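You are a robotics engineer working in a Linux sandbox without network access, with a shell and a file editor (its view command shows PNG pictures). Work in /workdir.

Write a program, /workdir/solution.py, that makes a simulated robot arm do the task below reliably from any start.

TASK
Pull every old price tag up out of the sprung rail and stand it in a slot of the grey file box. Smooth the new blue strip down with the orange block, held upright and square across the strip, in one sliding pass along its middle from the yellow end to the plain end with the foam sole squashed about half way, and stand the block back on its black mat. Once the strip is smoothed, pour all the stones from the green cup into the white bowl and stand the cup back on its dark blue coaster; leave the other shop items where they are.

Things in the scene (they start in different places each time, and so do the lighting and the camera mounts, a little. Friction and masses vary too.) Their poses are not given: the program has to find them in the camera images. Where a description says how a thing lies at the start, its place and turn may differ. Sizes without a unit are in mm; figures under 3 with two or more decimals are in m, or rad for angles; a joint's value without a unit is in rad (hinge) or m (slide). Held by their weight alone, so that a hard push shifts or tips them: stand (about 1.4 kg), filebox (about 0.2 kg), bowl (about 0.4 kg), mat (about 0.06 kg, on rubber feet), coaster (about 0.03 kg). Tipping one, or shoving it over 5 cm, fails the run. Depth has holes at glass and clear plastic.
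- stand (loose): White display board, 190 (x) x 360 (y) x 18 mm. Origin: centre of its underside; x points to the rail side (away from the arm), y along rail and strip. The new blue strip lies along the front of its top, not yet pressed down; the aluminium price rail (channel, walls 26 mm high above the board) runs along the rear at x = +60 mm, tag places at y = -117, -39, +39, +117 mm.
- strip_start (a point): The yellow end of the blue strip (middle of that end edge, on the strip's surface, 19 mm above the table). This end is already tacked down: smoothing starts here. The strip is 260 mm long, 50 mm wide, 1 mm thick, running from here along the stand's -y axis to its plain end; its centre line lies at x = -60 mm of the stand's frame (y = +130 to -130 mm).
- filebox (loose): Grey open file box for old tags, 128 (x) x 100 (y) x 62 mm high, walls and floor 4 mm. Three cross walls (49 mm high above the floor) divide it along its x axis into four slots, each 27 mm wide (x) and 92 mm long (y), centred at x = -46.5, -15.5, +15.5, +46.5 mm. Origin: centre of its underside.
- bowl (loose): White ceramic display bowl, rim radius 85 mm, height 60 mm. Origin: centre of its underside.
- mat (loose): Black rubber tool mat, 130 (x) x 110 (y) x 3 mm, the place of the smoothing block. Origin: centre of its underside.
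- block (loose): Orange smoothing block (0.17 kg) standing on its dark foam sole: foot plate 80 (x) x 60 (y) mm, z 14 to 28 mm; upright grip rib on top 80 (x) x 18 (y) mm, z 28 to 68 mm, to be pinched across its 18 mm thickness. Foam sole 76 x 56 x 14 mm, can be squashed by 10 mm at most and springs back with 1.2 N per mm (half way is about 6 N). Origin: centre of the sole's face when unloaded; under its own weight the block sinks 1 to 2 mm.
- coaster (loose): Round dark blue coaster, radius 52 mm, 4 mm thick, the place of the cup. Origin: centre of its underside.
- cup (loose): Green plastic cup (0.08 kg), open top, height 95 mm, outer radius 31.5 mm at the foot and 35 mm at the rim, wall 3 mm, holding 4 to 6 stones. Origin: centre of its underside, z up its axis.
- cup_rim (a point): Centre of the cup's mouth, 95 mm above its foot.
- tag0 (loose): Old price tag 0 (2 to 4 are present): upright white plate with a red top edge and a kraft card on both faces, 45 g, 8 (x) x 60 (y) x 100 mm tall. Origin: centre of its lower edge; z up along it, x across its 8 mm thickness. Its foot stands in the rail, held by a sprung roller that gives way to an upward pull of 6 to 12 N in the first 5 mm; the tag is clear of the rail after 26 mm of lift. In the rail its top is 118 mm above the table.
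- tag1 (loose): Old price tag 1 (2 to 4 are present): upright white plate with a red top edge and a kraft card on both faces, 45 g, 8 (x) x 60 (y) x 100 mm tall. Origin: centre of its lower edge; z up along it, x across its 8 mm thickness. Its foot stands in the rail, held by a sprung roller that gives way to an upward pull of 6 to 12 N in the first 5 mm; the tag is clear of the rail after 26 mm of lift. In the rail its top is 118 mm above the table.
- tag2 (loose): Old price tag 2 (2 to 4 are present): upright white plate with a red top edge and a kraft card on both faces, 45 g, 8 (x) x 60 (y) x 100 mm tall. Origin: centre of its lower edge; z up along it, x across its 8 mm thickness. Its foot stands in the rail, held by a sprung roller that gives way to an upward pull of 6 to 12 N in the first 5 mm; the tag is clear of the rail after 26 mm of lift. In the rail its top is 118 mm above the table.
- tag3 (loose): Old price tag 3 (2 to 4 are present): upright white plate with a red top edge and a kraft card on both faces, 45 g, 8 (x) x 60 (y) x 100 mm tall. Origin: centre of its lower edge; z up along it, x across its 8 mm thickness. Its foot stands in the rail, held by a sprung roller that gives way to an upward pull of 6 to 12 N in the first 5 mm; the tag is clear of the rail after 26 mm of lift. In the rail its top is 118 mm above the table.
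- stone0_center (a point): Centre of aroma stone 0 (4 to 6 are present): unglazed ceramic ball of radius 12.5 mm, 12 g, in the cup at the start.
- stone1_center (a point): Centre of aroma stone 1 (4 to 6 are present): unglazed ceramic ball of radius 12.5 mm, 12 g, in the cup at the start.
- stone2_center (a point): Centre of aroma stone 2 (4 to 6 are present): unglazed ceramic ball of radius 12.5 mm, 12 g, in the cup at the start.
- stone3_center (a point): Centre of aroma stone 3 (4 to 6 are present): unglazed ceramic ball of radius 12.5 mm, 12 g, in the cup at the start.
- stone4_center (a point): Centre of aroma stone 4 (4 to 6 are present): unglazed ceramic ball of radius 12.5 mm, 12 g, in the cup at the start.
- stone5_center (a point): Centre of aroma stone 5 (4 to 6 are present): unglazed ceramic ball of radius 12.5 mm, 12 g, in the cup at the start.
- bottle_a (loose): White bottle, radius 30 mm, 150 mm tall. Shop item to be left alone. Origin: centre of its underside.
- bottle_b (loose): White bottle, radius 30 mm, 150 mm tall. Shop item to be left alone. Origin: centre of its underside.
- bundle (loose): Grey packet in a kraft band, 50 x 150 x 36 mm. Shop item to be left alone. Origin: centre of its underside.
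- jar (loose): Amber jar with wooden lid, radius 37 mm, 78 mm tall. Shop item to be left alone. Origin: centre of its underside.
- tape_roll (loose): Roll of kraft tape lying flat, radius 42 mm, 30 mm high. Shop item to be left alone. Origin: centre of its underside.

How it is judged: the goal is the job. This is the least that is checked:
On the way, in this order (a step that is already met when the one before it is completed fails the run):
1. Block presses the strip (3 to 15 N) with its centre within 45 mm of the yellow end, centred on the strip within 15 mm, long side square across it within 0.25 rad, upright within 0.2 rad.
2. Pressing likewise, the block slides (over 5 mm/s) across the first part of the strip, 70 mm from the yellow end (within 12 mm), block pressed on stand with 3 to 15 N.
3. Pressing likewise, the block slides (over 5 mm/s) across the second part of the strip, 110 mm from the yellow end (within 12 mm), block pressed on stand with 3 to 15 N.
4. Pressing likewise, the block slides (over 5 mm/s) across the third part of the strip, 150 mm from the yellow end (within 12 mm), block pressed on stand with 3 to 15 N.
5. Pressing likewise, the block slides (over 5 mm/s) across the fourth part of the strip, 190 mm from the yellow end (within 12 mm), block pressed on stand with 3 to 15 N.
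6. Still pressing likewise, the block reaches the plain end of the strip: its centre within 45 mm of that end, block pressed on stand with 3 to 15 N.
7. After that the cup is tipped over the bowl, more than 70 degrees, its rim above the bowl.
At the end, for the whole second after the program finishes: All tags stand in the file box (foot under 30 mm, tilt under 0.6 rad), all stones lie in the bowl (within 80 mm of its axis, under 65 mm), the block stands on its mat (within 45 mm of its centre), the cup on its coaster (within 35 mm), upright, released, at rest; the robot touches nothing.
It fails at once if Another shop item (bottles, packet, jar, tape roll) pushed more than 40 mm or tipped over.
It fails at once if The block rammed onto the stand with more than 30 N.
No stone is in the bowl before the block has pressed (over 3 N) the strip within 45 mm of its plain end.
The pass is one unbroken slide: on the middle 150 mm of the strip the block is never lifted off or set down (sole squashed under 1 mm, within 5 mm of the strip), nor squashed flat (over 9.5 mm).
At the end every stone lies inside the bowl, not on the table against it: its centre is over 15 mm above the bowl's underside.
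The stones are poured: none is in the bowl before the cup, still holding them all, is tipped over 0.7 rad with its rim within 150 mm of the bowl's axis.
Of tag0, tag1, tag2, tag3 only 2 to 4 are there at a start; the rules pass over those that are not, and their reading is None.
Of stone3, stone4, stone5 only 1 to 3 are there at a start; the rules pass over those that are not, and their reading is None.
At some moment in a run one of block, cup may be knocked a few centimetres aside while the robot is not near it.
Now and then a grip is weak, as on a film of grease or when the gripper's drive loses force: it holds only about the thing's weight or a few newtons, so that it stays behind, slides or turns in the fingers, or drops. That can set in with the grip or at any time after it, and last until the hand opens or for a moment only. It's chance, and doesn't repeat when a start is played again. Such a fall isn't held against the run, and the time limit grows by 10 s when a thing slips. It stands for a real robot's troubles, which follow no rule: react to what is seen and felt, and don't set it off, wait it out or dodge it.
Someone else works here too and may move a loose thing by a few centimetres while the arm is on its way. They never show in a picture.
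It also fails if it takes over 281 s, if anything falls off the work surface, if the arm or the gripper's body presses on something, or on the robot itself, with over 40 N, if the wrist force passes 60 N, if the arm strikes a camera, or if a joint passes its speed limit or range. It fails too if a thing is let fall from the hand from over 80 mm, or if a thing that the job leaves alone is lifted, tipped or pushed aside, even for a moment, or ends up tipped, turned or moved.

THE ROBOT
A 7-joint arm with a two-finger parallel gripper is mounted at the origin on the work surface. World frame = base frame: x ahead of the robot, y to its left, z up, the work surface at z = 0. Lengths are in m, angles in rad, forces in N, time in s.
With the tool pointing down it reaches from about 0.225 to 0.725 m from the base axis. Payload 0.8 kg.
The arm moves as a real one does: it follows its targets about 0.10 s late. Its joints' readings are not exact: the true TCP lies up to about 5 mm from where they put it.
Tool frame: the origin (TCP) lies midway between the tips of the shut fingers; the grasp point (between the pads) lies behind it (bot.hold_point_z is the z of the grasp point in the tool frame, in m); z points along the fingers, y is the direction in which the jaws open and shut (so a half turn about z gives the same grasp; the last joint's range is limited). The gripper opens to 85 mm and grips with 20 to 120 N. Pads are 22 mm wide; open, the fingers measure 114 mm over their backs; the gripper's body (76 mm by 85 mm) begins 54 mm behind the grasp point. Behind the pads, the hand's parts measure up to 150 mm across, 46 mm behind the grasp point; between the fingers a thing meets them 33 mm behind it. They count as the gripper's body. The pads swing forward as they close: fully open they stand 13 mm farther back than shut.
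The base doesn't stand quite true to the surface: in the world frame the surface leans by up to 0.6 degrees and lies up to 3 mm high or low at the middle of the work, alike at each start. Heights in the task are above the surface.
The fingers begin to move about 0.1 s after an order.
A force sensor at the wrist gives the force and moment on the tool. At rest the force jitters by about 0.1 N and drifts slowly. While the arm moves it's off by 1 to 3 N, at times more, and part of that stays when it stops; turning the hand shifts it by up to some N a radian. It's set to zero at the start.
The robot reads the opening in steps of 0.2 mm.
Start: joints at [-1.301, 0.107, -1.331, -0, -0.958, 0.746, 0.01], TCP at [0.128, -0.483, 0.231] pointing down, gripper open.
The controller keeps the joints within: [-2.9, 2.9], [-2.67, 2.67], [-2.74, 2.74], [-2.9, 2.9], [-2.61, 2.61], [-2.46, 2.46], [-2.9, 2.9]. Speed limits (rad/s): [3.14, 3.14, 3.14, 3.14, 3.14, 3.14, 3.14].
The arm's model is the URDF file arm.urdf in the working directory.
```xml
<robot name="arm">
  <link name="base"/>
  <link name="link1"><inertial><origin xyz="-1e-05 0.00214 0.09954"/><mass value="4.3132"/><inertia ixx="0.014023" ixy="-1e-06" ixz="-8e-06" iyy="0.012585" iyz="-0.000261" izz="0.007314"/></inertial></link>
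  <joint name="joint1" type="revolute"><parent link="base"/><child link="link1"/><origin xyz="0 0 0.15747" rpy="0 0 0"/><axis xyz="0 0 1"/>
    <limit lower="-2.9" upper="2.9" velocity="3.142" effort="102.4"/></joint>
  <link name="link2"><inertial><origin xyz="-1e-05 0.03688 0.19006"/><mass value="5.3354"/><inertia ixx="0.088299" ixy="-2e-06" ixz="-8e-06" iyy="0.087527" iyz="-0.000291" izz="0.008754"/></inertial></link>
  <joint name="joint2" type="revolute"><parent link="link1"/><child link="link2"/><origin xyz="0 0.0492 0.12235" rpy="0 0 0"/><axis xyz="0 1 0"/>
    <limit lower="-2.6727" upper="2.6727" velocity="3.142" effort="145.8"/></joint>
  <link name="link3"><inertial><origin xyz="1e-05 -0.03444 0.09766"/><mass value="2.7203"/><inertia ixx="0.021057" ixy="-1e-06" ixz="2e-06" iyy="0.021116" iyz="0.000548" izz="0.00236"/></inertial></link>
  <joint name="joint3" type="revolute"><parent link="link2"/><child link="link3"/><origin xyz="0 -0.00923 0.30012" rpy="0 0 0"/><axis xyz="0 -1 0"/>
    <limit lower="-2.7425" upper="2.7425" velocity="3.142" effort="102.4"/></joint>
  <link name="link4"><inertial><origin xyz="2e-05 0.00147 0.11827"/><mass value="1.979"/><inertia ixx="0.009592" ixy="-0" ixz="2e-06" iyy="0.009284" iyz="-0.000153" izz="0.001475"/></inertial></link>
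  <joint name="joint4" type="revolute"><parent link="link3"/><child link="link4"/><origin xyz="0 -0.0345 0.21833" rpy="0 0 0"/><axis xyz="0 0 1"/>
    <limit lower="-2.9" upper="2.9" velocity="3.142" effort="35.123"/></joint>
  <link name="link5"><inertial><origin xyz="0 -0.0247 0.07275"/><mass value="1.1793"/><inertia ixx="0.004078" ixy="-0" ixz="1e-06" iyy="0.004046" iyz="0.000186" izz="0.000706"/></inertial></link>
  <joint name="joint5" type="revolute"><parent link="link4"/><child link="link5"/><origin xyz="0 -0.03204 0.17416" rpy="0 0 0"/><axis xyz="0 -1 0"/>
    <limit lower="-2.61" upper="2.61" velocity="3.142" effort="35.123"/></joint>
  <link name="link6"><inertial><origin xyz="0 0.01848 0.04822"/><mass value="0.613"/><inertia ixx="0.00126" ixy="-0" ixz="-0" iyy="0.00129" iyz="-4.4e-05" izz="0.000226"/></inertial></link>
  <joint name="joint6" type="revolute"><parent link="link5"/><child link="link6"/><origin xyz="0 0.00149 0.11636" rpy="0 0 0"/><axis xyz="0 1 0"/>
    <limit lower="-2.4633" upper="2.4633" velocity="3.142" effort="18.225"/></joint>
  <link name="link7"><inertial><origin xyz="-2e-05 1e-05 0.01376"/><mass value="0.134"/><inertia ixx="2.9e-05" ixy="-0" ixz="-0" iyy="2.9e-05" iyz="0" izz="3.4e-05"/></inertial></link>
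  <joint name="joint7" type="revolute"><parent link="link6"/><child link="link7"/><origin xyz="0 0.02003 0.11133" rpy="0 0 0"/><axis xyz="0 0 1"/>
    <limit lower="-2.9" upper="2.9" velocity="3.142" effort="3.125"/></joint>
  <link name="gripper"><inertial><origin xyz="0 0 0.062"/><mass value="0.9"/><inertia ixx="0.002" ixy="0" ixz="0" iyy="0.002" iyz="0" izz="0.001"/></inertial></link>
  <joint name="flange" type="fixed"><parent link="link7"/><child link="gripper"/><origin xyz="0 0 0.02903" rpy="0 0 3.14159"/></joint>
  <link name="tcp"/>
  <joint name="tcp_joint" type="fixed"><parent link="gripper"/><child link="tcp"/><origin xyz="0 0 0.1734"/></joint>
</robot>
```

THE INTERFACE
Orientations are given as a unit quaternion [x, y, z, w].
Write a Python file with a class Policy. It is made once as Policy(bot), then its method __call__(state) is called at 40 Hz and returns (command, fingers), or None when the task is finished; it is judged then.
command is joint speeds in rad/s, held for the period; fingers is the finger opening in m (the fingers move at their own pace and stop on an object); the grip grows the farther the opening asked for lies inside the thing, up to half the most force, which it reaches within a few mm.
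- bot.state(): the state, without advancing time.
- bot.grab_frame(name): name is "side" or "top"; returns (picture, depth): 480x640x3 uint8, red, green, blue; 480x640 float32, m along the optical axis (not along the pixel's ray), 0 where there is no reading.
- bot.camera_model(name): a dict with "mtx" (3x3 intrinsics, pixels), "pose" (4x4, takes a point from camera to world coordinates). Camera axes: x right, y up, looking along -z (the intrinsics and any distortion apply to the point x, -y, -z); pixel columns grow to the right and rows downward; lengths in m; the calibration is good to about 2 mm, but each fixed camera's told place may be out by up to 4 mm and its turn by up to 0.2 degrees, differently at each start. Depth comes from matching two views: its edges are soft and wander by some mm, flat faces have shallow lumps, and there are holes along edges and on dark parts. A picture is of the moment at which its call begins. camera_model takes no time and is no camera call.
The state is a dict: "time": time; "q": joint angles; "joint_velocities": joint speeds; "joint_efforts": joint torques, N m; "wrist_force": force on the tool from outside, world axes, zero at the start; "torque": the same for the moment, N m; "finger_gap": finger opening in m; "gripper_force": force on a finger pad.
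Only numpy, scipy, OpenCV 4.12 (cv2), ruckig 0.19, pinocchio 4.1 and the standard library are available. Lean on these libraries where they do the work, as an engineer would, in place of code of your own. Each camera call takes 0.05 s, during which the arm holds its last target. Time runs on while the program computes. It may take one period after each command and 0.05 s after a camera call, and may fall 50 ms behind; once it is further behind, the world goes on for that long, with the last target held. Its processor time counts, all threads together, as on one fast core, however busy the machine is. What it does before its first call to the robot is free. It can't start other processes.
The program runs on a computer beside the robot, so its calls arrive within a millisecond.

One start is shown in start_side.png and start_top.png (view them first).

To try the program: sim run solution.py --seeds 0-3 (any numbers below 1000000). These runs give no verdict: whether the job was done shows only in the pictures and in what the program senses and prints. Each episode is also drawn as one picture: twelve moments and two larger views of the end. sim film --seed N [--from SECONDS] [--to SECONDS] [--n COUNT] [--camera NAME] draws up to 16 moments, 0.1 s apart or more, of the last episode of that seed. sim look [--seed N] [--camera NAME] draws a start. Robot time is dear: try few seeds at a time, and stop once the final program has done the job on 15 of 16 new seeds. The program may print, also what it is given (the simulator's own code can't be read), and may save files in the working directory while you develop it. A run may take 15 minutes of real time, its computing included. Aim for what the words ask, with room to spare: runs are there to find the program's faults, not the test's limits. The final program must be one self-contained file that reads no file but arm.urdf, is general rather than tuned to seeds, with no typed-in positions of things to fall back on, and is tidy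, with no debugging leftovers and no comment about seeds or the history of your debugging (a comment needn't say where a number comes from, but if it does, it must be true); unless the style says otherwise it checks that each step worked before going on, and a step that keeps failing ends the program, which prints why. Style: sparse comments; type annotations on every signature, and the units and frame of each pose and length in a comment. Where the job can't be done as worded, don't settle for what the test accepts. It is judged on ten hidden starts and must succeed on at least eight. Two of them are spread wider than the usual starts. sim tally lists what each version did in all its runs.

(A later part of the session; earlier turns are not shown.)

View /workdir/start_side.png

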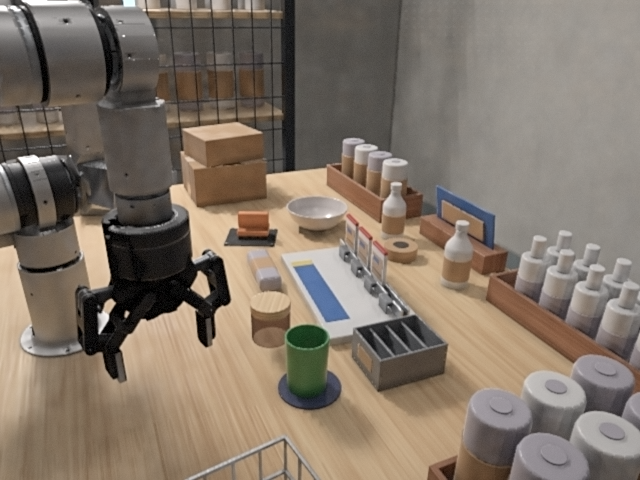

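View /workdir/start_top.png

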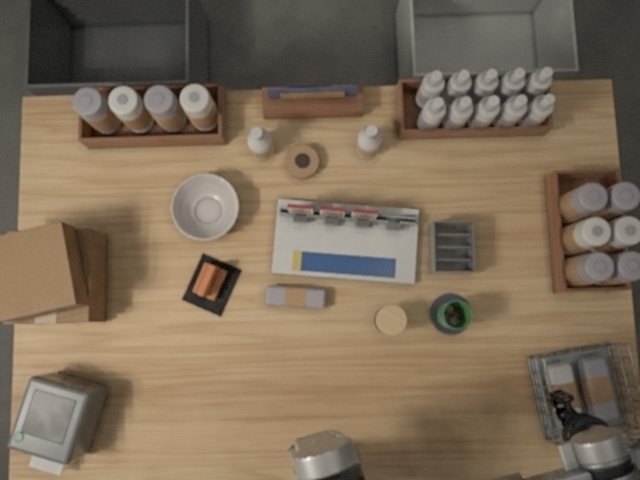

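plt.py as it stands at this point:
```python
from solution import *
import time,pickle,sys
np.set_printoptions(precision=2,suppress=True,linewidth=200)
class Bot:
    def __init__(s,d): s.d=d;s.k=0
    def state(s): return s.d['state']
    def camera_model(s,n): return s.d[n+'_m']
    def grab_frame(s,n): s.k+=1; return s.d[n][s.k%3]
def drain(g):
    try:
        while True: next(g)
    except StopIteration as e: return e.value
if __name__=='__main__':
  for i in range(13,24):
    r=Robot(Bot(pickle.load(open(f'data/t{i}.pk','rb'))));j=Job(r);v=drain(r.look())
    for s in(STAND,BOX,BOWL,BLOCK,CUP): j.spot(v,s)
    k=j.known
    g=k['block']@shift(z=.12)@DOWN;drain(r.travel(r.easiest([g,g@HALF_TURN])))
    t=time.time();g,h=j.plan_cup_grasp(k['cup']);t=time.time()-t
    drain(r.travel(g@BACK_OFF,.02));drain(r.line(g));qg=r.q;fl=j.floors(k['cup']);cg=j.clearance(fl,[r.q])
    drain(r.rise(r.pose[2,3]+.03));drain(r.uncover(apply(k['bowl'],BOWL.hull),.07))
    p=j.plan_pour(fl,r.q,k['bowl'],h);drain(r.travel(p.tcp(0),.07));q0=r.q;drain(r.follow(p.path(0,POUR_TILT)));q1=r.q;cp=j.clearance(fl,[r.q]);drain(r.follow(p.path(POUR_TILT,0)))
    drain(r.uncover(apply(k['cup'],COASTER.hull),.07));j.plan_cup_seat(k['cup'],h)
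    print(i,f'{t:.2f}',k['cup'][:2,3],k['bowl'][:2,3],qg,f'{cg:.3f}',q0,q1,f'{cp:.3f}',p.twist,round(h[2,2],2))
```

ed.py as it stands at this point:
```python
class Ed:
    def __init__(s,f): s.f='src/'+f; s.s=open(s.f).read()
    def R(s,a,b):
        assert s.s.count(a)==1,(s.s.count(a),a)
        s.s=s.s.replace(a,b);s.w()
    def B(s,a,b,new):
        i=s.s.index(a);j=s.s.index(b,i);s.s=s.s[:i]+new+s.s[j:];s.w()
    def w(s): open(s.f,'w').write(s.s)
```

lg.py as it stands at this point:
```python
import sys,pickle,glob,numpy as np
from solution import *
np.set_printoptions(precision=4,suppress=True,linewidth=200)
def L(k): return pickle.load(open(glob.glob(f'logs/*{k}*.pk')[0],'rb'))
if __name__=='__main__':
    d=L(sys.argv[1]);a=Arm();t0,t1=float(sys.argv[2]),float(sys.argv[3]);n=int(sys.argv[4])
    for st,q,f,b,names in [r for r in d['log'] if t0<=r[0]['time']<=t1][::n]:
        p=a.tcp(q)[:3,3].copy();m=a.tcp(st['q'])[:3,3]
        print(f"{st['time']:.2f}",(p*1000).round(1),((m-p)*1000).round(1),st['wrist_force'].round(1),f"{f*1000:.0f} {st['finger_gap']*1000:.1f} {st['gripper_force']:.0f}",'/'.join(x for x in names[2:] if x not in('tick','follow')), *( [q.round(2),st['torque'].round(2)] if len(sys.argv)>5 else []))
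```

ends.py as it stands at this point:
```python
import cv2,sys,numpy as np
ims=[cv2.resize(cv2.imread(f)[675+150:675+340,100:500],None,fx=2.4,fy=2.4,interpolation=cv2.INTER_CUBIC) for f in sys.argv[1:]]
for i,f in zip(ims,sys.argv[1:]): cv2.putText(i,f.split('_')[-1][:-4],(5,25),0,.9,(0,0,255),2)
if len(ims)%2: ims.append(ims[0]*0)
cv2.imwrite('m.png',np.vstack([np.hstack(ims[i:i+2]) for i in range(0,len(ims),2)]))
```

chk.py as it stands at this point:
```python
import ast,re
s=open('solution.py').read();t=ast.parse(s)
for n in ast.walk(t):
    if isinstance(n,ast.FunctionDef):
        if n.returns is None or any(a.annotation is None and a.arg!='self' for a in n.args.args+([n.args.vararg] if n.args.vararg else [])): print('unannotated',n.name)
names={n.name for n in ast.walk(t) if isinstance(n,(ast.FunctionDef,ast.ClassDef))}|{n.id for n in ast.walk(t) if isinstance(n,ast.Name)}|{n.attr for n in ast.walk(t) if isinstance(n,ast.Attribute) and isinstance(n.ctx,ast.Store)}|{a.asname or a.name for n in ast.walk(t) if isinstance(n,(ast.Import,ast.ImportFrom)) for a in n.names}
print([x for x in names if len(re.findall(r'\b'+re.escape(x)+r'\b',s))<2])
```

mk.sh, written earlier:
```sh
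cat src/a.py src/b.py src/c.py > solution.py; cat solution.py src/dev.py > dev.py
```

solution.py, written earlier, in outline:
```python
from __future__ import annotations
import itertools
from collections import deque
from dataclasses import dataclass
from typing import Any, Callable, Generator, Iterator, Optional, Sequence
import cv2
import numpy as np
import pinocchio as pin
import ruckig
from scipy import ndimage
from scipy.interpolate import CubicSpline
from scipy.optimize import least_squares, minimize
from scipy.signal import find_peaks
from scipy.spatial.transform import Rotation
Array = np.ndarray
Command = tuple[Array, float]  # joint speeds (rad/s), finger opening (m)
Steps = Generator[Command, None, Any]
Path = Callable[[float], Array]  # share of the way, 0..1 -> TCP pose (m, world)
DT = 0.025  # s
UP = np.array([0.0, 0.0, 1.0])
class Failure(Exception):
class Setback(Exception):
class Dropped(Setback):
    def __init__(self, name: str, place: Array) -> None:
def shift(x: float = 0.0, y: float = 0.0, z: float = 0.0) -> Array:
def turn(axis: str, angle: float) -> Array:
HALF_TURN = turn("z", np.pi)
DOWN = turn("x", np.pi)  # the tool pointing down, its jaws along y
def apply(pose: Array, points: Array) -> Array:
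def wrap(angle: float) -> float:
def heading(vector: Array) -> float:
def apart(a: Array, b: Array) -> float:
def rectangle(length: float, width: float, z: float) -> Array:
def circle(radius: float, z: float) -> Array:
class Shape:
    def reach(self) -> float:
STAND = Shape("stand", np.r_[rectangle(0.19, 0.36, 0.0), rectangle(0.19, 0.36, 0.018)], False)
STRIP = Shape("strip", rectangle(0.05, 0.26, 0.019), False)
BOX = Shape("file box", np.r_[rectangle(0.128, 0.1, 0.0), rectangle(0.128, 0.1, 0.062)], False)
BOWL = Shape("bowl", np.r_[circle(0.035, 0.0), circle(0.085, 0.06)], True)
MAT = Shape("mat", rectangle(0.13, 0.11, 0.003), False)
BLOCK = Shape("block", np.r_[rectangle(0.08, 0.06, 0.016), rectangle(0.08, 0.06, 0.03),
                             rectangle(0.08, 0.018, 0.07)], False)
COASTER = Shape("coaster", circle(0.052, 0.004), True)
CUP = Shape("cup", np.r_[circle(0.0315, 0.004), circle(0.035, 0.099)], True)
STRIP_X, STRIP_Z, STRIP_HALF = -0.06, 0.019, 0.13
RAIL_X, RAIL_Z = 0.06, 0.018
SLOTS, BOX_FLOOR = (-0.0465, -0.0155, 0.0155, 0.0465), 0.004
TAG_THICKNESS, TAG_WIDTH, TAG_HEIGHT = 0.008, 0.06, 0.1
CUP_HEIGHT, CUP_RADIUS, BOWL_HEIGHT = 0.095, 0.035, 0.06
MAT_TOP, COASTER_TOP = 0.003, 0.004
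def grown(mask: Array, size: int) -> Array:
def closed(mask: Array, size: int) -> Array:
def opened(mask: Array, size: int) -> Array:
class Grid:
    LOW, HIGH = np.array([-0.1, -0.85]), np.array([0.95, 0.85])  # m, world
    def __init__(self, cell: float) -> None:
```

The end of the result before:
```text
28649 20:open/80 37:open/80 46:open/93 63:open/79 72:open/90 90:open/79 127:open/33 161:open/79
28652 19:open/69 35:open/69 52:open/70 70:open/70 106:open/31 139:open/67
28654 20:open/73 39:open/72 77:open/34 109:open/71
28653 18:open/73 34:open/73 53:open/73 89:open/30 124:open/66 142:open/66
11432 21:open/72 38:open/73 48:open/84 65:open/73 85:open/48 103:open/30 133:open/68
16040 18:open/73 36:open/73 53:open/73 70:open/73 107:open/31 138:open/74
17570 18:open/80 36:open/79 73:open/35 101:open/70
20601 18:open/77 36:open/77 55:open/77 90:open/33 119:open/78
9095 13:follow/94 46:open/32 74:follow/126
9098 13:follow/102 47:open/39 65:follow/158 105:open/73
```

```bash
cd /workdir && cat > t15.py <<'E'
import plt as P
from solution import *
import pickle
R=[]
for i in range(24):
    r=Robot(P.Bot(pickle.load(open(f'data/t{i}.pk','rb'))));v=r.top.look(3);p=v.locate(BOWL);c=v.cloud(v.valid,p);R.append(c[np.hypot(c[:,0],c[:,1])<0.095])
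c=np.concatenate(R)*1000;rad=np.hypot(c[:,0],c[:,1])
for a in range(0,92,5): print(a,np.percentile(c[abs(rad-a)<2,2],[20,50,80]).round())
E
python3 t15.py
```

```text
0 [3. 5. 7.]
5 [3. 5. 7.]
10 [3. 5. 7.]
15 [4. 6. 8.]
20 [4. 6. 8.]
25 [4. 6. 8.]
30 [4. 6. 9.]
35 [ 7.  9. 11.]
40 [10. 12. 14.]
45 [12. 14. 16.]
50 [15. 17. 19.]
55 [18. 21. 23.]
60 [23. 25. 28.]
65 [28. 31. 34.]
70 [34. 38. 42.]
75 [31. 45. 50.]
80 [ 4. 48. 54.]
85 [-1.  5. 46.]
90 [-2.  1. 22.]
```

```bash
cd /workdir && python3 - <<'E'
from ed import Ed
c=Ed('c.py')
c.B('''        """TCP pose (m, world) with the cup tipped by tilt''','''        return lip @ turn("y", tilt)''','''        """TCP pose (m, world) with the cup tipped by tilt (rad); it sinks into the bowl to keep the stones' fall short."""
        low = np.interp(tilt, [0.85, 1.25], [BOWL_HEIGHT + 0.024, 0.046])  # m, bowl frame: z of the cup's lowest point
        rise = CUP_HEIGHT * (np.cos(tilt) + np.hypot(np.cos(tilt), 0.1)) / 2  # m from there up to the lip
        lip = self.bowl @ turn("z", self.bearing) @ shift(x=0.028, z=low + rise)
''')
c.R("by tilt (rad); it sinks into the bowl to keep the stones' fall short.","by tilt (rad), sinking into the bowl to shorten the stones' fall.")
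c.w()
E
sh mk.sh; awk 'length>120{print FILENAME": "FNR}' solution.py
cat > t16.py <<'E'
import plt as P
from solution import *
import pickle,time
from scipy.spatial import cKDTree
rr=np.linspace(0,.085,86);zz=np.interp(rr,[0,.03,.04,.05,.06,.07,.08,.085],[.005,.006,.012,.017,.025,.038,.055,.06])
T=cKDTree(np.c_[rr,zz]);cup=np.concatenate([circle(.0315+.0035*z/.095,z) for z in np.linspace(0,.095,12)])
dist=lambda p:T.query(np.c_[np.hypot(p[:,0],p[:,1]),p[:,2]])[0].min()*1000
h=cup_hold(.96,0);tips=np.array([[x,y,0] for x in(-.011,.011) for y in(-.05,-.035,.035,.05)])
for t in np.r_[np.arange(0,1.9,.15),1.92]:
    p=Pour(np.eye(4),0,0.5,h).tcp(t);c=p@np.linalg.inv(h)
    print(round(np.degrees(t)),'lip',round(apply(c@turn('z',-.5),np.array([.035,0,.095]))[2]*1000),'rim',(apply(c,np.array([0,0,.095]))*1000).round(),'cup clr',round(dist(apply(c,cup))),'tips',round(dist(apply(p,tips))))
for i in range(24):
    r=Robot(P.Bot(pickle.load(open(f'data/t{i}.pk','rb'))));j=Job(r);P.drain(j.survey());k=j.known
    r.q=r.route(r.q,r.either_way(k['block']@shift(z=.17)@DOWN),None)[1]
    r.relief.erase(k['cup'],.06);t=time.time();g,h=j.plan_cup_grasp(k['cup']@shift(z=.004))
    q=r.workable(r.q,None,[straight(g@BACK_OFF,g)]);p=j.plan_pour(q,k['bowl'],h);t=time.time()-t
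    J=r.rehearse([p.path(0,POUR_TILT)],r.route(q,p.tcp(0),HELD_CUP)[1])
    print(i,'lean',round(np.arccos(-h[2,2]),2),'twist',p.twist,'strain',round(r.strain([p.tcp(0),p.tcp(POUR_TILT)]),2),'clr',round(r.clearance(J)*1000),'t',round(t,2))
E
python3 t16.py
```

```text
0 lip 179 rim [ -7.   0. 179.] cup clr 51 tips 86
9 lip 178 rim [ -7.   0. 183.] cup clr 48 tips 90
17 lip 175 rim [ -5.   0. 185.] cup clr 49 tips 90
26 lip 170 rim [ -4.   0. 185.] cup clr 49 tips 88
34 lip 163 rim [ -1.   0. 182.] cup clr 49 tips 85
43 lip 154 rim [  2.   0. 178.] cup clr 46 tips 81
52 lip 139 rim [  6.   0. 166.] cup clr 40 tips 73
60 lip 113 rim [ 11.   0. 143.] cup clr 26 tips 57
69 lip 86 rim [ 15.   0. 118.] cup clr 14 tips 44
77 lip 68 rim [ 20.   0. 102.] cup clr 10 tips 37
86 lip 55 rim [26.  0. 90.] cup clr 10 tips 32
95 lip 48 rim [31.  0. 83.] cup clr 14 tips 29
103 lip 47 rim [36.  0. 81.] cup clr 24 tips 31
110 lip 47 rim [40.  0. 80.] cup clr 34 tips 33
0 lean 0.96 twist 0.5 strain 1.37 clr 6 t 0.14
1 lean 0.96 twist 0.0 strain 1.04 clr 21 t 0.16
2 lean 0.96 twist 0.0 strain 1.28 clr 13 t 0.17
3 lean 0.96 twist -0.5 strain 1.2 clr 3 t 0.17
4 lean 0.96 twist -0.5 strain 1.23 clr 9 t 0.17
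5 lean 0.96 twist -0.5 strain 2.21 clr 7 t 0.35
6 lean 0.96 twist 0.0 strain 0.64 clr 24 t 0.18
7 lean 0.96 twist 0.5 strain 1.24 clr 7 t 0.21
8 lean 0.96 twist 0.0 strain 0.58 clr 19 t 0.22
9 lean 0.96 twist -0.5 strain 1.34 clr 10 t 0.19
10 lean 0.96 twist -0.5 strain 1.17 clr 10 t 0.25
11 lean 0.96 twist 0.0 strain 1.11 clr 21 t 0.19
12 lean 0.96 twist -0.5 strain 1.42 clr 11 t 0.25
13 lean 0.96 twist 0.0 strain 1.37 clr 10 t 0.18
14 lean 0.96 twist 0.5 strain 1.97 clr 12 t 0.28
15 lean 1.15 twist 0.5 strain 1.2 clr 7 t 0.59
16 lean 0.96 twist 0.0 strain 1.28 clr 19 t 0.17
17 lean 0.96 twist 0.0 strain 0.26 clr 24 t 0.17
18 lean 0.96 twist 0.5 strain 1.24 clr 8 t 0.16
19 lean 0.96 twist 0.0 strain 0.63 clr 23 t 0.18
20 lean 0.96 twist 0.0 strain 1.37 clr 13 t 0.14
21 lean 0.96 twist 0.5 strain 2.96 clr 8 t 0.26
22 lean 0.96 twist 0.5 strain 1.33 clr 9 t 0.23
23 lean 0.96 twist 0.0 strain 1.21 clr 24 t 0.29
```

```bash
cd /workdir && cat >> t16.py <<'E'
    w=min(((r.relief.room(c[None],rad),rad,n,m,c) for m,q in enumerate(J) for rad,cs in r.arm.balls(q).items() for n,c in enumerate(cs)),key=lambda x:x[0])
    print('      ',round(w[0]*1000),w[1:3],w[3],'/',len(J),'r from bowl',round(1000*np.linalg.norm(w[4][:2]-k['bowl'][:2,3])),'z',round(w[4][2]*1000),'self',round(1000*min(r.arm.self_clearance(r.arm.balls(q)) for q in J)))
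E
python3 t16.py | tail -48
```

```text
0 lean 0.96 twist 0.5 strain 1.37 clr 6 t 0.15
       6 (0.022, 1) 22 / 26 r from bowl 51 z 67 self 404
1 lean 0.96 twist 0.0 strain 1.04 clr 21 t 0.17
       21 (0.022, 0) 25 / 26 r from bowl 59 z 93 self 446
2 lean 0.96 twist 0.0 strain 1.28 clr 13 t 0.16
       13 (0.05, 2) 0 / 26 r from bowl 147 z 257 self 456
3 lean 0.96 twist -0.5 strain 1.2 clr 3 t 0.17
       3 (0.022, 0) 22 / 26 r from bowl 52 z 77 self 427
4 lean 0.96 twist -0.5 strain 1.23 clr 9 t 0.17
       9 (0.022, 0) 22 / 26 r from bowl 52 z 66 self 415
5 lean 0.96 twist -0.5 strain 2.21 clr 7 t 0.34
       7 (0.022, 0) 23 / 26 r from bowl 51 z 70 self 335
6 lean 0.96 twist 0.0 strain 0.64 clr 24 t 0.17
       24 (0.022, 1) 25 / 26 r from bowl 59 z 91 self 448
7 lean 0.96 twist 0.5 strain 1.24 clr 7 t 0.19
       7 (0.022, 1) 22 / 26 r from bowl 52 z 70 self 437
8 lean 0.96 twist 0.0 strain 0.58 clr 19 t 0.19
       19 (0.022, 0) 25 / 26 r from bowl 59 z 98 self 436
9 lean 0.96 twist -0.5 strain 1.34 clr 10 t 0.16
       10 (0.022, 0) 22 / 26 r from bowl 51 z 65 self 392
10 lean 0.96 twist -0.5 strain 1.17 clr 10 t 0.21
       10 (0.022, 0) 22 / 26 r from bowl 52 z 73 self 429
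11 lean 0.96 twist 0.0 strain 1.11 clr 21 t 0.17
       21 (0.022, 0) 25 / 26 r from bowl 59 z 90 self 427
12 lean 0.96 twist -0.5 strain 1.42 clr 11 t 0.2
       11 (0.022, 2) 24 / 26 r from bowl 82 z 88 self 405
13 lean 0.96 twist 0.0 strain 1.37 clr 10 t 0.18
       10 (0.05, 2) 25 / 26 r from bowl 163 z 192 self 469
14 lean 0.96 twist 0.5 strain 1.97 clr 12 t 0.25
       12 (0.022, 3) 24 / 26 r from bowl 82 z 91 self 358
15 lean 1.15 twist 0.5 strain 1.2 clr 7 t 0.51
       7 (0.022, 1) 22 / 26 r from bowl 51 z 72 self 419
16 lean 0.96 twist 0.0 strain 1.28 clr 19 t 0.16
       19 (0.022, 0) 25 / 26 r from bowl 58 z 102 self 470
17 lean 0.96 twist 0.0 strain 0.26 clr 24 t 0.15
       24 (0.022, 0) 25 / 26 r from bowl 58 z 95 self 397
18 lean 0.96 twist 0.5 strain 1.24 clr 8 t 0.14
       8 (0.022, 1) 25 / 26 r from bowl 53 z 70 self 434
19 lean 0.96 twist 0.0 strain 0.63 clr 23 t 0.18
       23 (0.022, 0) 25 / 26 r from bowl 59 z 94 self 456
20 lean 0.96 twist 0.0 strain 1.37 clr 13 t 0.14
       13 (0.022, 0) 25 / 26 r from bowl 59 z 94 self 448
21 lean 0.96 twist 0.5 strain 2.96 clr 8 t 0.27
       8 (0.022, 1) 25 / 26 r from bowl 53 z 77 self 346
22 lean 0.96 twist 0.5 strain 1.33 clr 9 t 0.26
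       9 (0.022, 1) 22 / 26 r from bowl 51 z 72 self 359
23 lean 0.96 twist 0.0 strain 1.21 clr 24 t 0.32
       24 (0.022, 1) 25 / 26 r from bowl 59 z 101 self 489
```

```bash
cd /workdir && python3 - <<'E'
from ed import Ed
c=Ed('c.py')
c.R("for twist in (-0.5, 0.0, 0.5)]","for twist in np.linspace(-0.5, 0.5, 5)]")
c.w()
E
cat > src/inj3.py <<'E'

def _skip(self):
    return False
    yield
Job.file_next_tag = _skip
Job.smooth_strip = _skip
E
sh mk.sh; awk 'length>120{print FILENAME": "FNR}' solution.py; python3 t16.py | grep lean; sim run dev_inj3.py --seeds 106-109; sim tally | tail -1
```

```text
0 lean 0.96 twist 0.25 strain 0.97 clr 14 t 0.2
1 lean 0.96 twist 0.25 strain 0.94 clr 16 t 0.27
2 lean 0.96 twist 0.25 strain 0.88 clr 11 t 0.19
3 lean 0.96 twist -0.25 strain 1.0 clr 15 t 0.21
4 lean 0.96 twist -0.5 strain 1.23 clr 9 t 0.26
5 lean 0.96 twist -0.5 strain 2.21 clr 7 t 0.57
6 lean 0.96 twist -0.25 strain 0.36 clr 16 t 0.23
7 lean 0.96 twist 0.25 strain 1.06 clr 9 t 0.28
8 lean 0.96 twist 0.0 strain 0.58 clr 19 t 0.27
9 lean 0.96 twist -0.25 strain 1.19 clr 12 t 0.3
10 lean 0.96 twist 0.25 strain 1.38 clr 7 t 0.29
11 lean 0.96 twist 0.0 strain 1.11 clr 21 t 0.27
12 lean 0.96 twist -0.5 strain 1.42 clr 11 t 0.28
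13 lean 0.96 twist -0.25 strain 0.76 clr 14 t 0.22
14 lean 0.96 twist 0.25 strain 1.06 clr 12 t 0.19
15 lean 0.96 twist 0.25 strain 1.26 clr 10 t 0.18
16 lean 0.96 twist 0.25 strain 1.04 clr 11 t 0.29
17 lean 0.96 twist 0.0 strain 0.26 clr 24 t 0.2
18 lean 0.96 twist 0.25 strain 0.98 clr 14 t 0.19
19 lean 0.96 twist 0.0 strain 0.63 clr 23 t 0.28
20 lean 0.96 twist 0.25 strain 0.72 clr 17 t 0.19
21 lean 0.96 twist 0.25 strain 1.33 clr 17 t 0.22
22 lean 0.96 twist 0.25 strain 0.72 clr 15 t 0.24
23 lean 0.96 twist 0.25 strain 1.61 clr 9 t 0.3
seed 106: ran (37.92 s, 1.09 s of it while the program computed)
  peaks (forces smoothed over 0.04 s; joint_speed as a share of its limit): {'wrist_N': 3.02, 'joint_speed': 0.44}
  printed:
    Done: the tags are filed, the strip is smoothed and the stones are poured.
    log logs/1799231271_31888 52 frames 27 of 88 s real
seed 107: ran (38.29 s, 1.07 s of it while the program computed)
  peaks (forces smoothed over 0.04 s; joint_speed as a share of its limit): {'wrist_N': 3.28, 'joint_speed': 0.41}
  printed:
    Done: the tags are filed, the strip is smoothed and the stones are poured.
    log logs/1799231271_31890 52 frames 25 of 88 s real
seed 108: ran (34.95 s, 1.1 s of it while the program computed)
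  peaks (forces smoothed over 0.04 s; joint_speed as a share of its limit): {'wrist_N': 3.18, 'joint_speed': 0.46}; upsets: ['bowl was moved 27 mm at 4.4 s']
  printed:
    Done: the tags are filed, the strip is smoothed and the stones are poured.
    log logs/1799231271_31892 52 frames 26 of 80 s real
seed 109: ran (50.54 s, 1.29 s of it while the program computed)
  peaks (forces smoothed over 0.04 s; joint_speed as a share of its limit): {'wrist_N': 3.57, 'joint_speed': 0.57}
  printed:
    8.3 s, pouring the stones: the grip on the cup weakened.
    Done: the tags are filed, the strip is smoothed and the stones are poured.
    log logs/1799231271_31895 59 frames 29 of 107 s real
seed 106 drawn, picture: /workdir/pics/film_80_106.png
seed 107 drawn, picture: /workdir/pics/film_80_107.png
seed 108 drawn, picture: /workdir/pics/film_80_108.png
seed 109 drawn, picture: /workdir/pics/film_80_109.png
4 run
The program as it stands hasn't run.
```

```bash
cd /workdir && sim tally | tail -3; sim film --seed 106 --from 14 --to 24 --n 16; python3 lg.py 31888 13 26 12; python3 ends.py pics/film_80_*
```

View /workdir/m.png

```text
version 14, solution.py: 16 runs, on seeds 100-115; peak wrist force 8 N, highest fall 107 mm, largest shift of a thing to be left alone 0 mm
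version 15, dev_inj3.py: 4 runs, on seeds 106-109; peak wrist force 4 N, highest fall 54 mm, largest shift of a thing to be left alone 0 mm
The program as it stands hasn't run.
picture: /workdir/pics/part_3_106.png
13.02 [616.5 217.2 216.8] [ -0.2 -18.9  -2.7] [ 2.  -1.  -1.6] 0 67.9 67 pour_stones/pour/travel
13.32 [614.8 230.9 216.8] [-0.5 -0.6 -0.5] [-0.4  0.1 -1.1] 0 67.9 67 pour_stones/pour/travel
13.62 [614.8 230.9 192.5] [ 1.6  0.  19.6] [-0.4 -0.  -0.6] 0 67.9 67 pour_stones/pour/travel
13.92 [614.8 230.9 148.7] [-0.4 -0.2  9.7] [ 0.1  0.4 -1.7] 0 67.9 67 pour_stones/pour/travel
14.22 [614.8 230.9 145.6] [0.5 0.3 0.8] [-0.1 -0.8 -1.2] 0 67.9 67 pour_stones/pour/check_cup_grip/cup_has_turned/wait
14.77 [614.8 231.6 146. ] [ 0.5 -0.1 -0.8] [-0.  -0.3 -1. ] 0 67.9 67 pour_stones/pour
15.07 [614.8 237.4 148.4] [ 0.3 -1.9 -0.9] [ 0.2 -1.  -0.9] 0 67.9 67 pour_stones/pour
15.37 [614.8 242.4 147.4] [ 0.3 -2.4  2.8] [ 1.1 -0.9 -1.5] 0 67.9 67 pour_stones/pour
15.67 [614.8 245.3 143.5] [-0.8 -3.8  4.5] [ 0.4 -1.5 -1.2] 0 67.9 68 pour_stones/pour
15.97 [614.8 245.5 143.1] [-0.6 -1.1  1.3] [ 0.1 -0.6 -1.7] 0 67.9 67 pour_stones/pour/check_cup_grip/cup_has_turned/wait
16.43 [614.8 245.9 141.5] [-0.3  1.9 -0.2] [ 0.3 -0.1 -1.7] 0 67.9 68 pour_stones/pour
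16.73 [614.8 246.4 139.1] [ 0.5 -0.3  1.9] [-0.1 -0.4 -1.3] 0 67.9 68 pour_stones/pour
17.02 [614.8 246.7 129.3] [ 0.3 -0.3  5.1] [-0.2  0.1 -1.5] 0 67.9 68 pour_stones/pour
17.32 [614.8 246.7 116.7] [-0.1 -0.4  4.5] [ 0.7 -0.3 -0.9] 0 67.9 68 pour_stones/pour
17.62 [614.8 246.4 104. ] [-0.  -0.5  5. ] [ 0.6 -0.4 -1.9] 0 67.9 68 pour_stones/pour
17.93 [614.8 245.8  91. ] [ 0.  -0.7  5.2] [ 0.6 -0.1 -0.8] 0 67.9 68 pour_stones/pour
18.23 [614.8 244.9  80.3] [ 0.  -0.8  3.4] [-0.2 -0.1 -0.9] 0 67.9 68 pour_stones/pour
18.52 [614.8 243.8  75.8] [ 0.5 -1.   1.9] [ 0.2 -1.4 -2. ] 0 67.9 68 pour_stones/pour
18.82 [614.8 242.4  70.9] [ 1.8 -1.   4.2] [ 0.4 -0.8 -1.2] 0 67.9 68 pour_stones/pour
19.12 [614.8 240.8  67.3] [ 3.  -1.7  3.2] [ 0.4 -0.1 -1.4] 0 67.9 68 pour_stones/pour
19.43 [614.8 238.9  66.6] [ 3.9 -2.5  1.5] [-0.1 -0.5 -1.5] 0 67.9 68 pour_stones/pour
19.73 [614.8 236.8  68. ] [ 4.4 -3.   0.4] [-0.1 -0.8 -1.7] 0 67.9 68 pour_stones/pour
20.02 [614.8 234.5  69.8] [ 4.9 -3.4 -0.1] [-0.5  0.3 -1.7] 0 67.9 72 pour_stones/pour
20.32 [614.8 232.2  71.6] [ 2.3 -1.  -0.5] [-0.3 -0.2 -1.4] 0 67.7 74 pour_stones/pour
20.62 [614.8 231.8  71.8] [ 0.5 -0.5 -0.5] [-0.4 -0.5 -1.3] 0 67.7 74 pour_stones/pour/wait
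20.93 [614.8 231.8  71.8] [ 0.2 -0.  -0. ] [-0.3 -0.6 -1.3] 0 67.7 74 pour_stones/pour/wait
21.23 [614.8 231.8  71.8] [ 0.1  0.  -0.1] [ 0.2 -0.4 -1.2] 0 67.7 74 pour_stones/pour/wait
21.52 [614.8 231.8  71.8] [0.1 0.1 0.1] [ 0.2 -0.6 -1. ] 0 67.7 74 pour_stones/pour/cup_has_turned/wait
21.98 [614.8 232.2  71.6] [-0.  -0.3  0.1] [-0.1 -0.5 -1.2] 0 67.7 74 pour_stones/pour
22.27 [614.8 236.4  68.4] [-0.5 -2.5  1. ] [-0.8 -1.8 -1.4] 0 67.7 74 pour_stones/pour
22.57 [614.8 242.4  71. ] [-4.6 -0.9 -5.6] [-1.3 -1.2 -2.8] 0 67.7 74 pour_stones/pour
22.88 [614.8 246.   95.5] [ -5.8   0.4 -16.4] [-0.8 -0.7 -1.5] 0 67.7 74 pour_stones/pour
23.18 [614.8 246.6 136.4] [ -4.8   1.7 -15.7] [-0.8 -0.7 -0.7] 0 67.7 74 pour_stones/pour
23.48 [614.8 243.7 146.2] [-4.4  3.  -4.5] [-0.4 -1.1 -0.8] 0 67.7 74 pour_stones/pour
23.77 [614.8 237.9 148.5] [-3.8  4.3 -3.9] [-0.9 -2.2 -1.2] 0 67.7 74 pour_stones/pour
24.07 [614.8 232.3 146.4] [-4.7  3.2 -6.3] [-0.5 -0.1 -1.2] 0 67.7 74 pour_stones/pour
24.38 [614.8 230.9 145.6] [-2.4  0.5 -4.5] [-0.5  0.1 -1.1] 0 67.7 74 pour_stones/return_cup/find/look/wait
24.82 [614.8 230.9 150.5] [ 0.1 -0.1 -4.7] [-0.4 -0.2 -0.2] 0 67.7 74 pour_stones/return_cup/carry_cup/travel
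25.12 [614.8 230.9 196.8] [  0.1   0.  -20. ] [1.  0.3 0.2] 0 67.7 74 pour_stones/return_cup/carry_cup/travel
25.43 [614.8 230.9 217.4] [ 0.4  0.3 -0.3] [ 0.2 -0.4 -0.2] 0 67.7 74 pour_stones/return_cup/carry_cup/travel
25.73 [616.8 214.5 217.4] [-1.5 14.6  0.4] [-0.7  0.8 -0.6] 0 67.7 74 pour_stones/return_cup/carry_cup/travel
```

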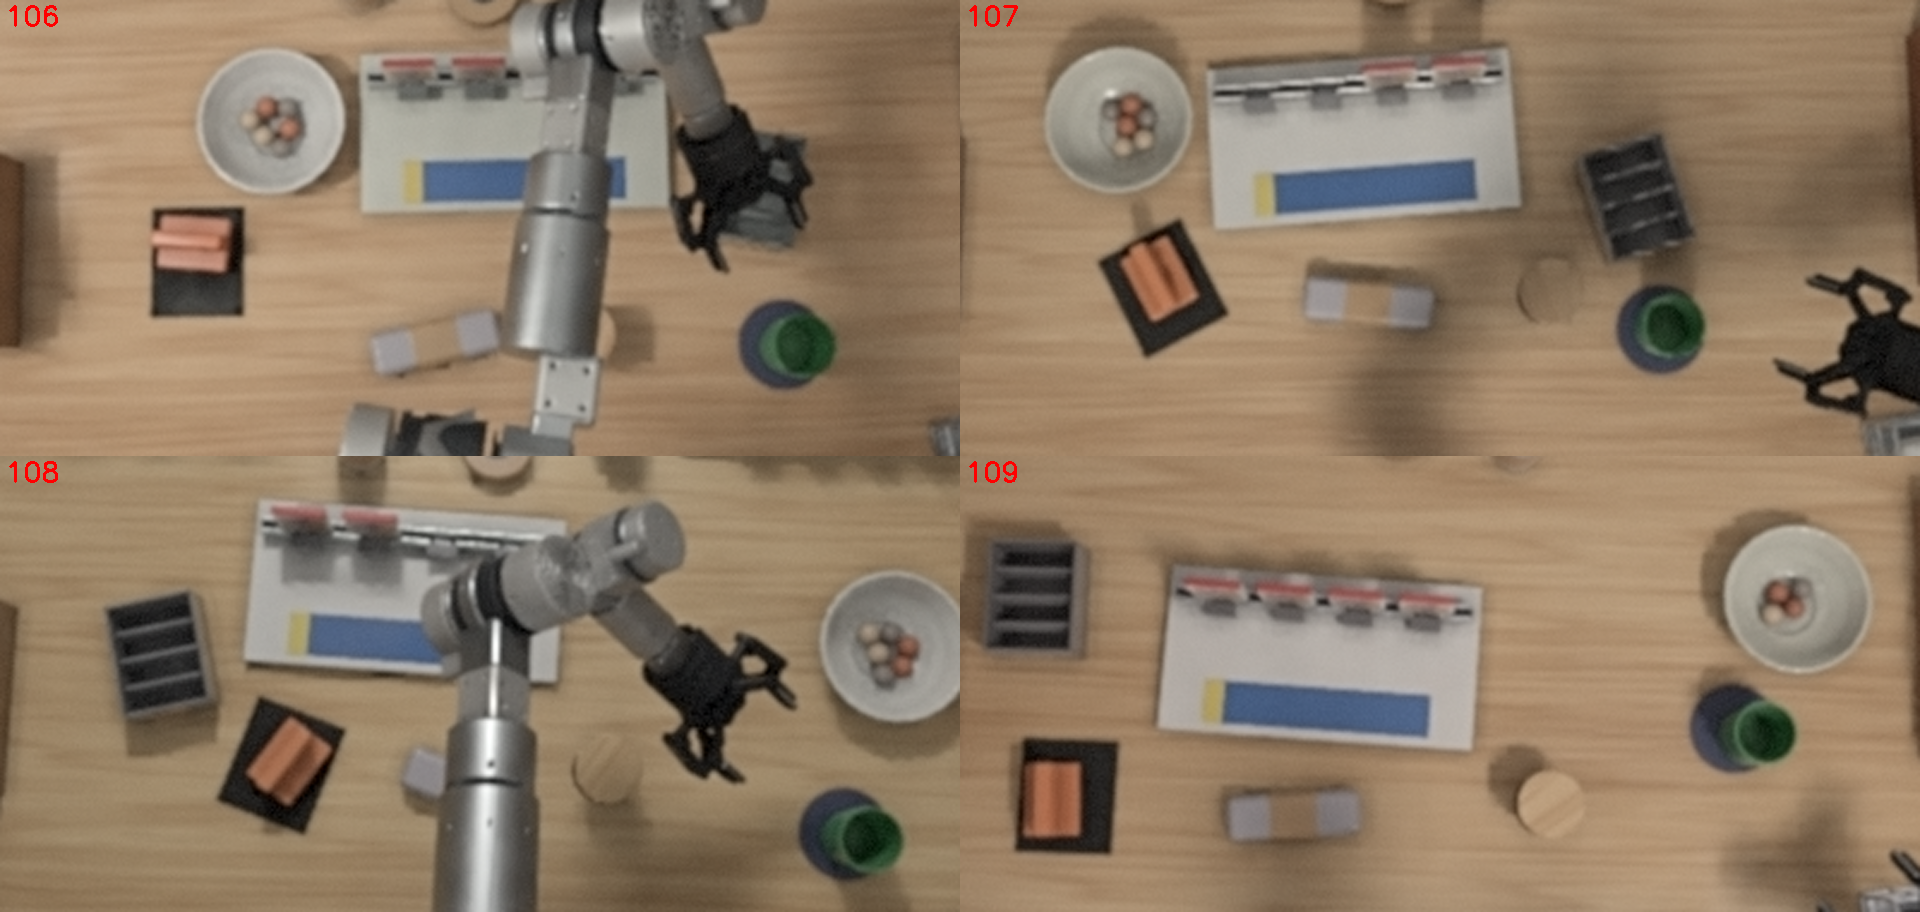

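```bash
cd /workdir && python3 - <<'E'
from ed import Ed
c=Ed('c.py')
c.R("pour.path(POUR_TILT, 0.0), spin=1.0)","pour.path(POUR_TILT, 0.0), spin=0.7)")
c.w()
E
sh mk.sh; python3 -m pyflakes solution.py; python3 chk.py; cp solution.py v_final2.py; sim run solution.py --seeds 200-207; sim tally | tail -1; python3 ends.py $(ls pics/film_*_20[0-7].png)
```

View /workdir/m.png

```text
['annotations', 'StopIteration', 'isinstance', 'Policy', 'super', '__call__', 'max_velocity', 'current_position', 'max_jerk', 'target_position', 'max_acceleration']
seed 200: ran (118.69 s, 0.34 s of it while the program computed)
  peaks (forces smoothed over 0.04 s; joint_speed as a share of its limit): {'wrist_N': 6.96, 'joint_speed': 0.48}
  printed:
    26.8 s, filing the tags: the grip on the tag weakened.
    Done: the tags are filed, the strip is smoothed and the stones are poured.
seed 201: ran (109.35 s, 0.28 s of it while the program computed)
  peaks (forces smoothed over 0.04 s; joint_speed as a share of its limit): {'wrist_N': 6.74, 'joint_speed': 0.45}; upsets: ['cup knocked at 10.8 s']
  printed:
    Done: the tags are filed, the strip is smoothed and the stones are poured.
seed 202: ran (125.68 s, 0.18 s of it while the program computed)
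  peaks (forces smoothed over 0.04 s; joint_speed as a share of its limit): {'wrist_N': 7.05, 'joint_speed': 0.4}; upsets: ['block knocked at 33.7 s']
  printed:
    Done: the tags are filed, the strip is smoothed and the stones are poured.
seed 203: ran (123.43 s, 0.26 s of it while the program computed)
  peaks (forces smoothed over 0.04 s; joint_speed as a share of its limit): {'wrist_N': 6.84, 'joint_speed': 0.38}; upsets: ['cup knocked at 14.7 s', 'bowl was moved 23 mm at 44.6 s']
  printed:
    50.0 s, smoothing the strip: the grip on the block weakened.
    Done: the tags are filed, the strip is smoothed and the stones are poured.
seed 204: ran (126.21 s, 0.33 s of it while the program computed)
  peaks (forces smoothed over 0.04 s; joint_speed as a share of its limit): {'wrist_N': 6.17, 'joint_speed': 0.39}; upsets: ['block knocked at 23.8 s']
  printed:
    Done: the tags are filed, the strip is smoothed and the stones are poured.
seed 205: ran (112.79 s, 0.32 s of it while the program computed)
  peaks (forces smoothed over 0.04 s; joint_speed as a share of its limit): {'wrist_N': 7.12, 'joint_speed': 0.37}; upsets: ['bowl was moved 21 mm at 3.5 s', 'block knocked at 13.4 s']
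  printed:
    Done: the tags are filed, the strip is smoothed and the stones are poured.
seed 206: ran (112.67 s, 0.3 s of it while the program computed)
  peaks (forces smoothed over 0.04 s; joint_speed as a share of its limit): {'wrist_N': 6.98, 'joint_speed': 0.38}; upsets: ['cup knocked at 59.9 s', 'bowl was moved 22 mm at 85.8 s']
  printed:
    87.1 s, pouring the stones: the bowl has been moved.
    Done: the tags are filed, the strip is smoothed and the stones are poured.
seed 207: ran (155.54 s, 0.32 s of it while the program computed)
  peaks (forces smoothed over 0.04 s; joint_speed as a share of its limit): {'wrist_N': 7.18, 'joint_speed': 0.47}; upsets: ['bowl was moved 16 mm at 3.7 s', 'cup knocked at 46.0 s']
  printed:
    42.8 s, filing the tags: the grip on the tag is weak.
    Done: the tags are filed, the strip is smoothed and the stones are poured.
seed 200 drawn, picture: /workdir/pics/film_88_200.png
seed 201 drawn, picture: /workdir/pics/film_88_201.png
seed 202 drawn, picture: /workdir/pics/film_88_202.png
seed 203 drawn, picture: /workdir/pics/film_88_203.png
seed 204 drawn, picture: /workdir/pics/film_88_204.png
seed 205 drawn, picture: /workdir/pics/film_88_205.png
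seed 206 drawn, picture: /workdir/pics/film_88_206.png
seed 207 drawn, picture: /workdir/pics/film_88_207.png
8 run
version 16, solution.py as it stands: 8 runs, on seeds 200-207; peak wrist force 7 N, highest fall 49 mm, largest shift of a thing to be left alone 0 mm
```

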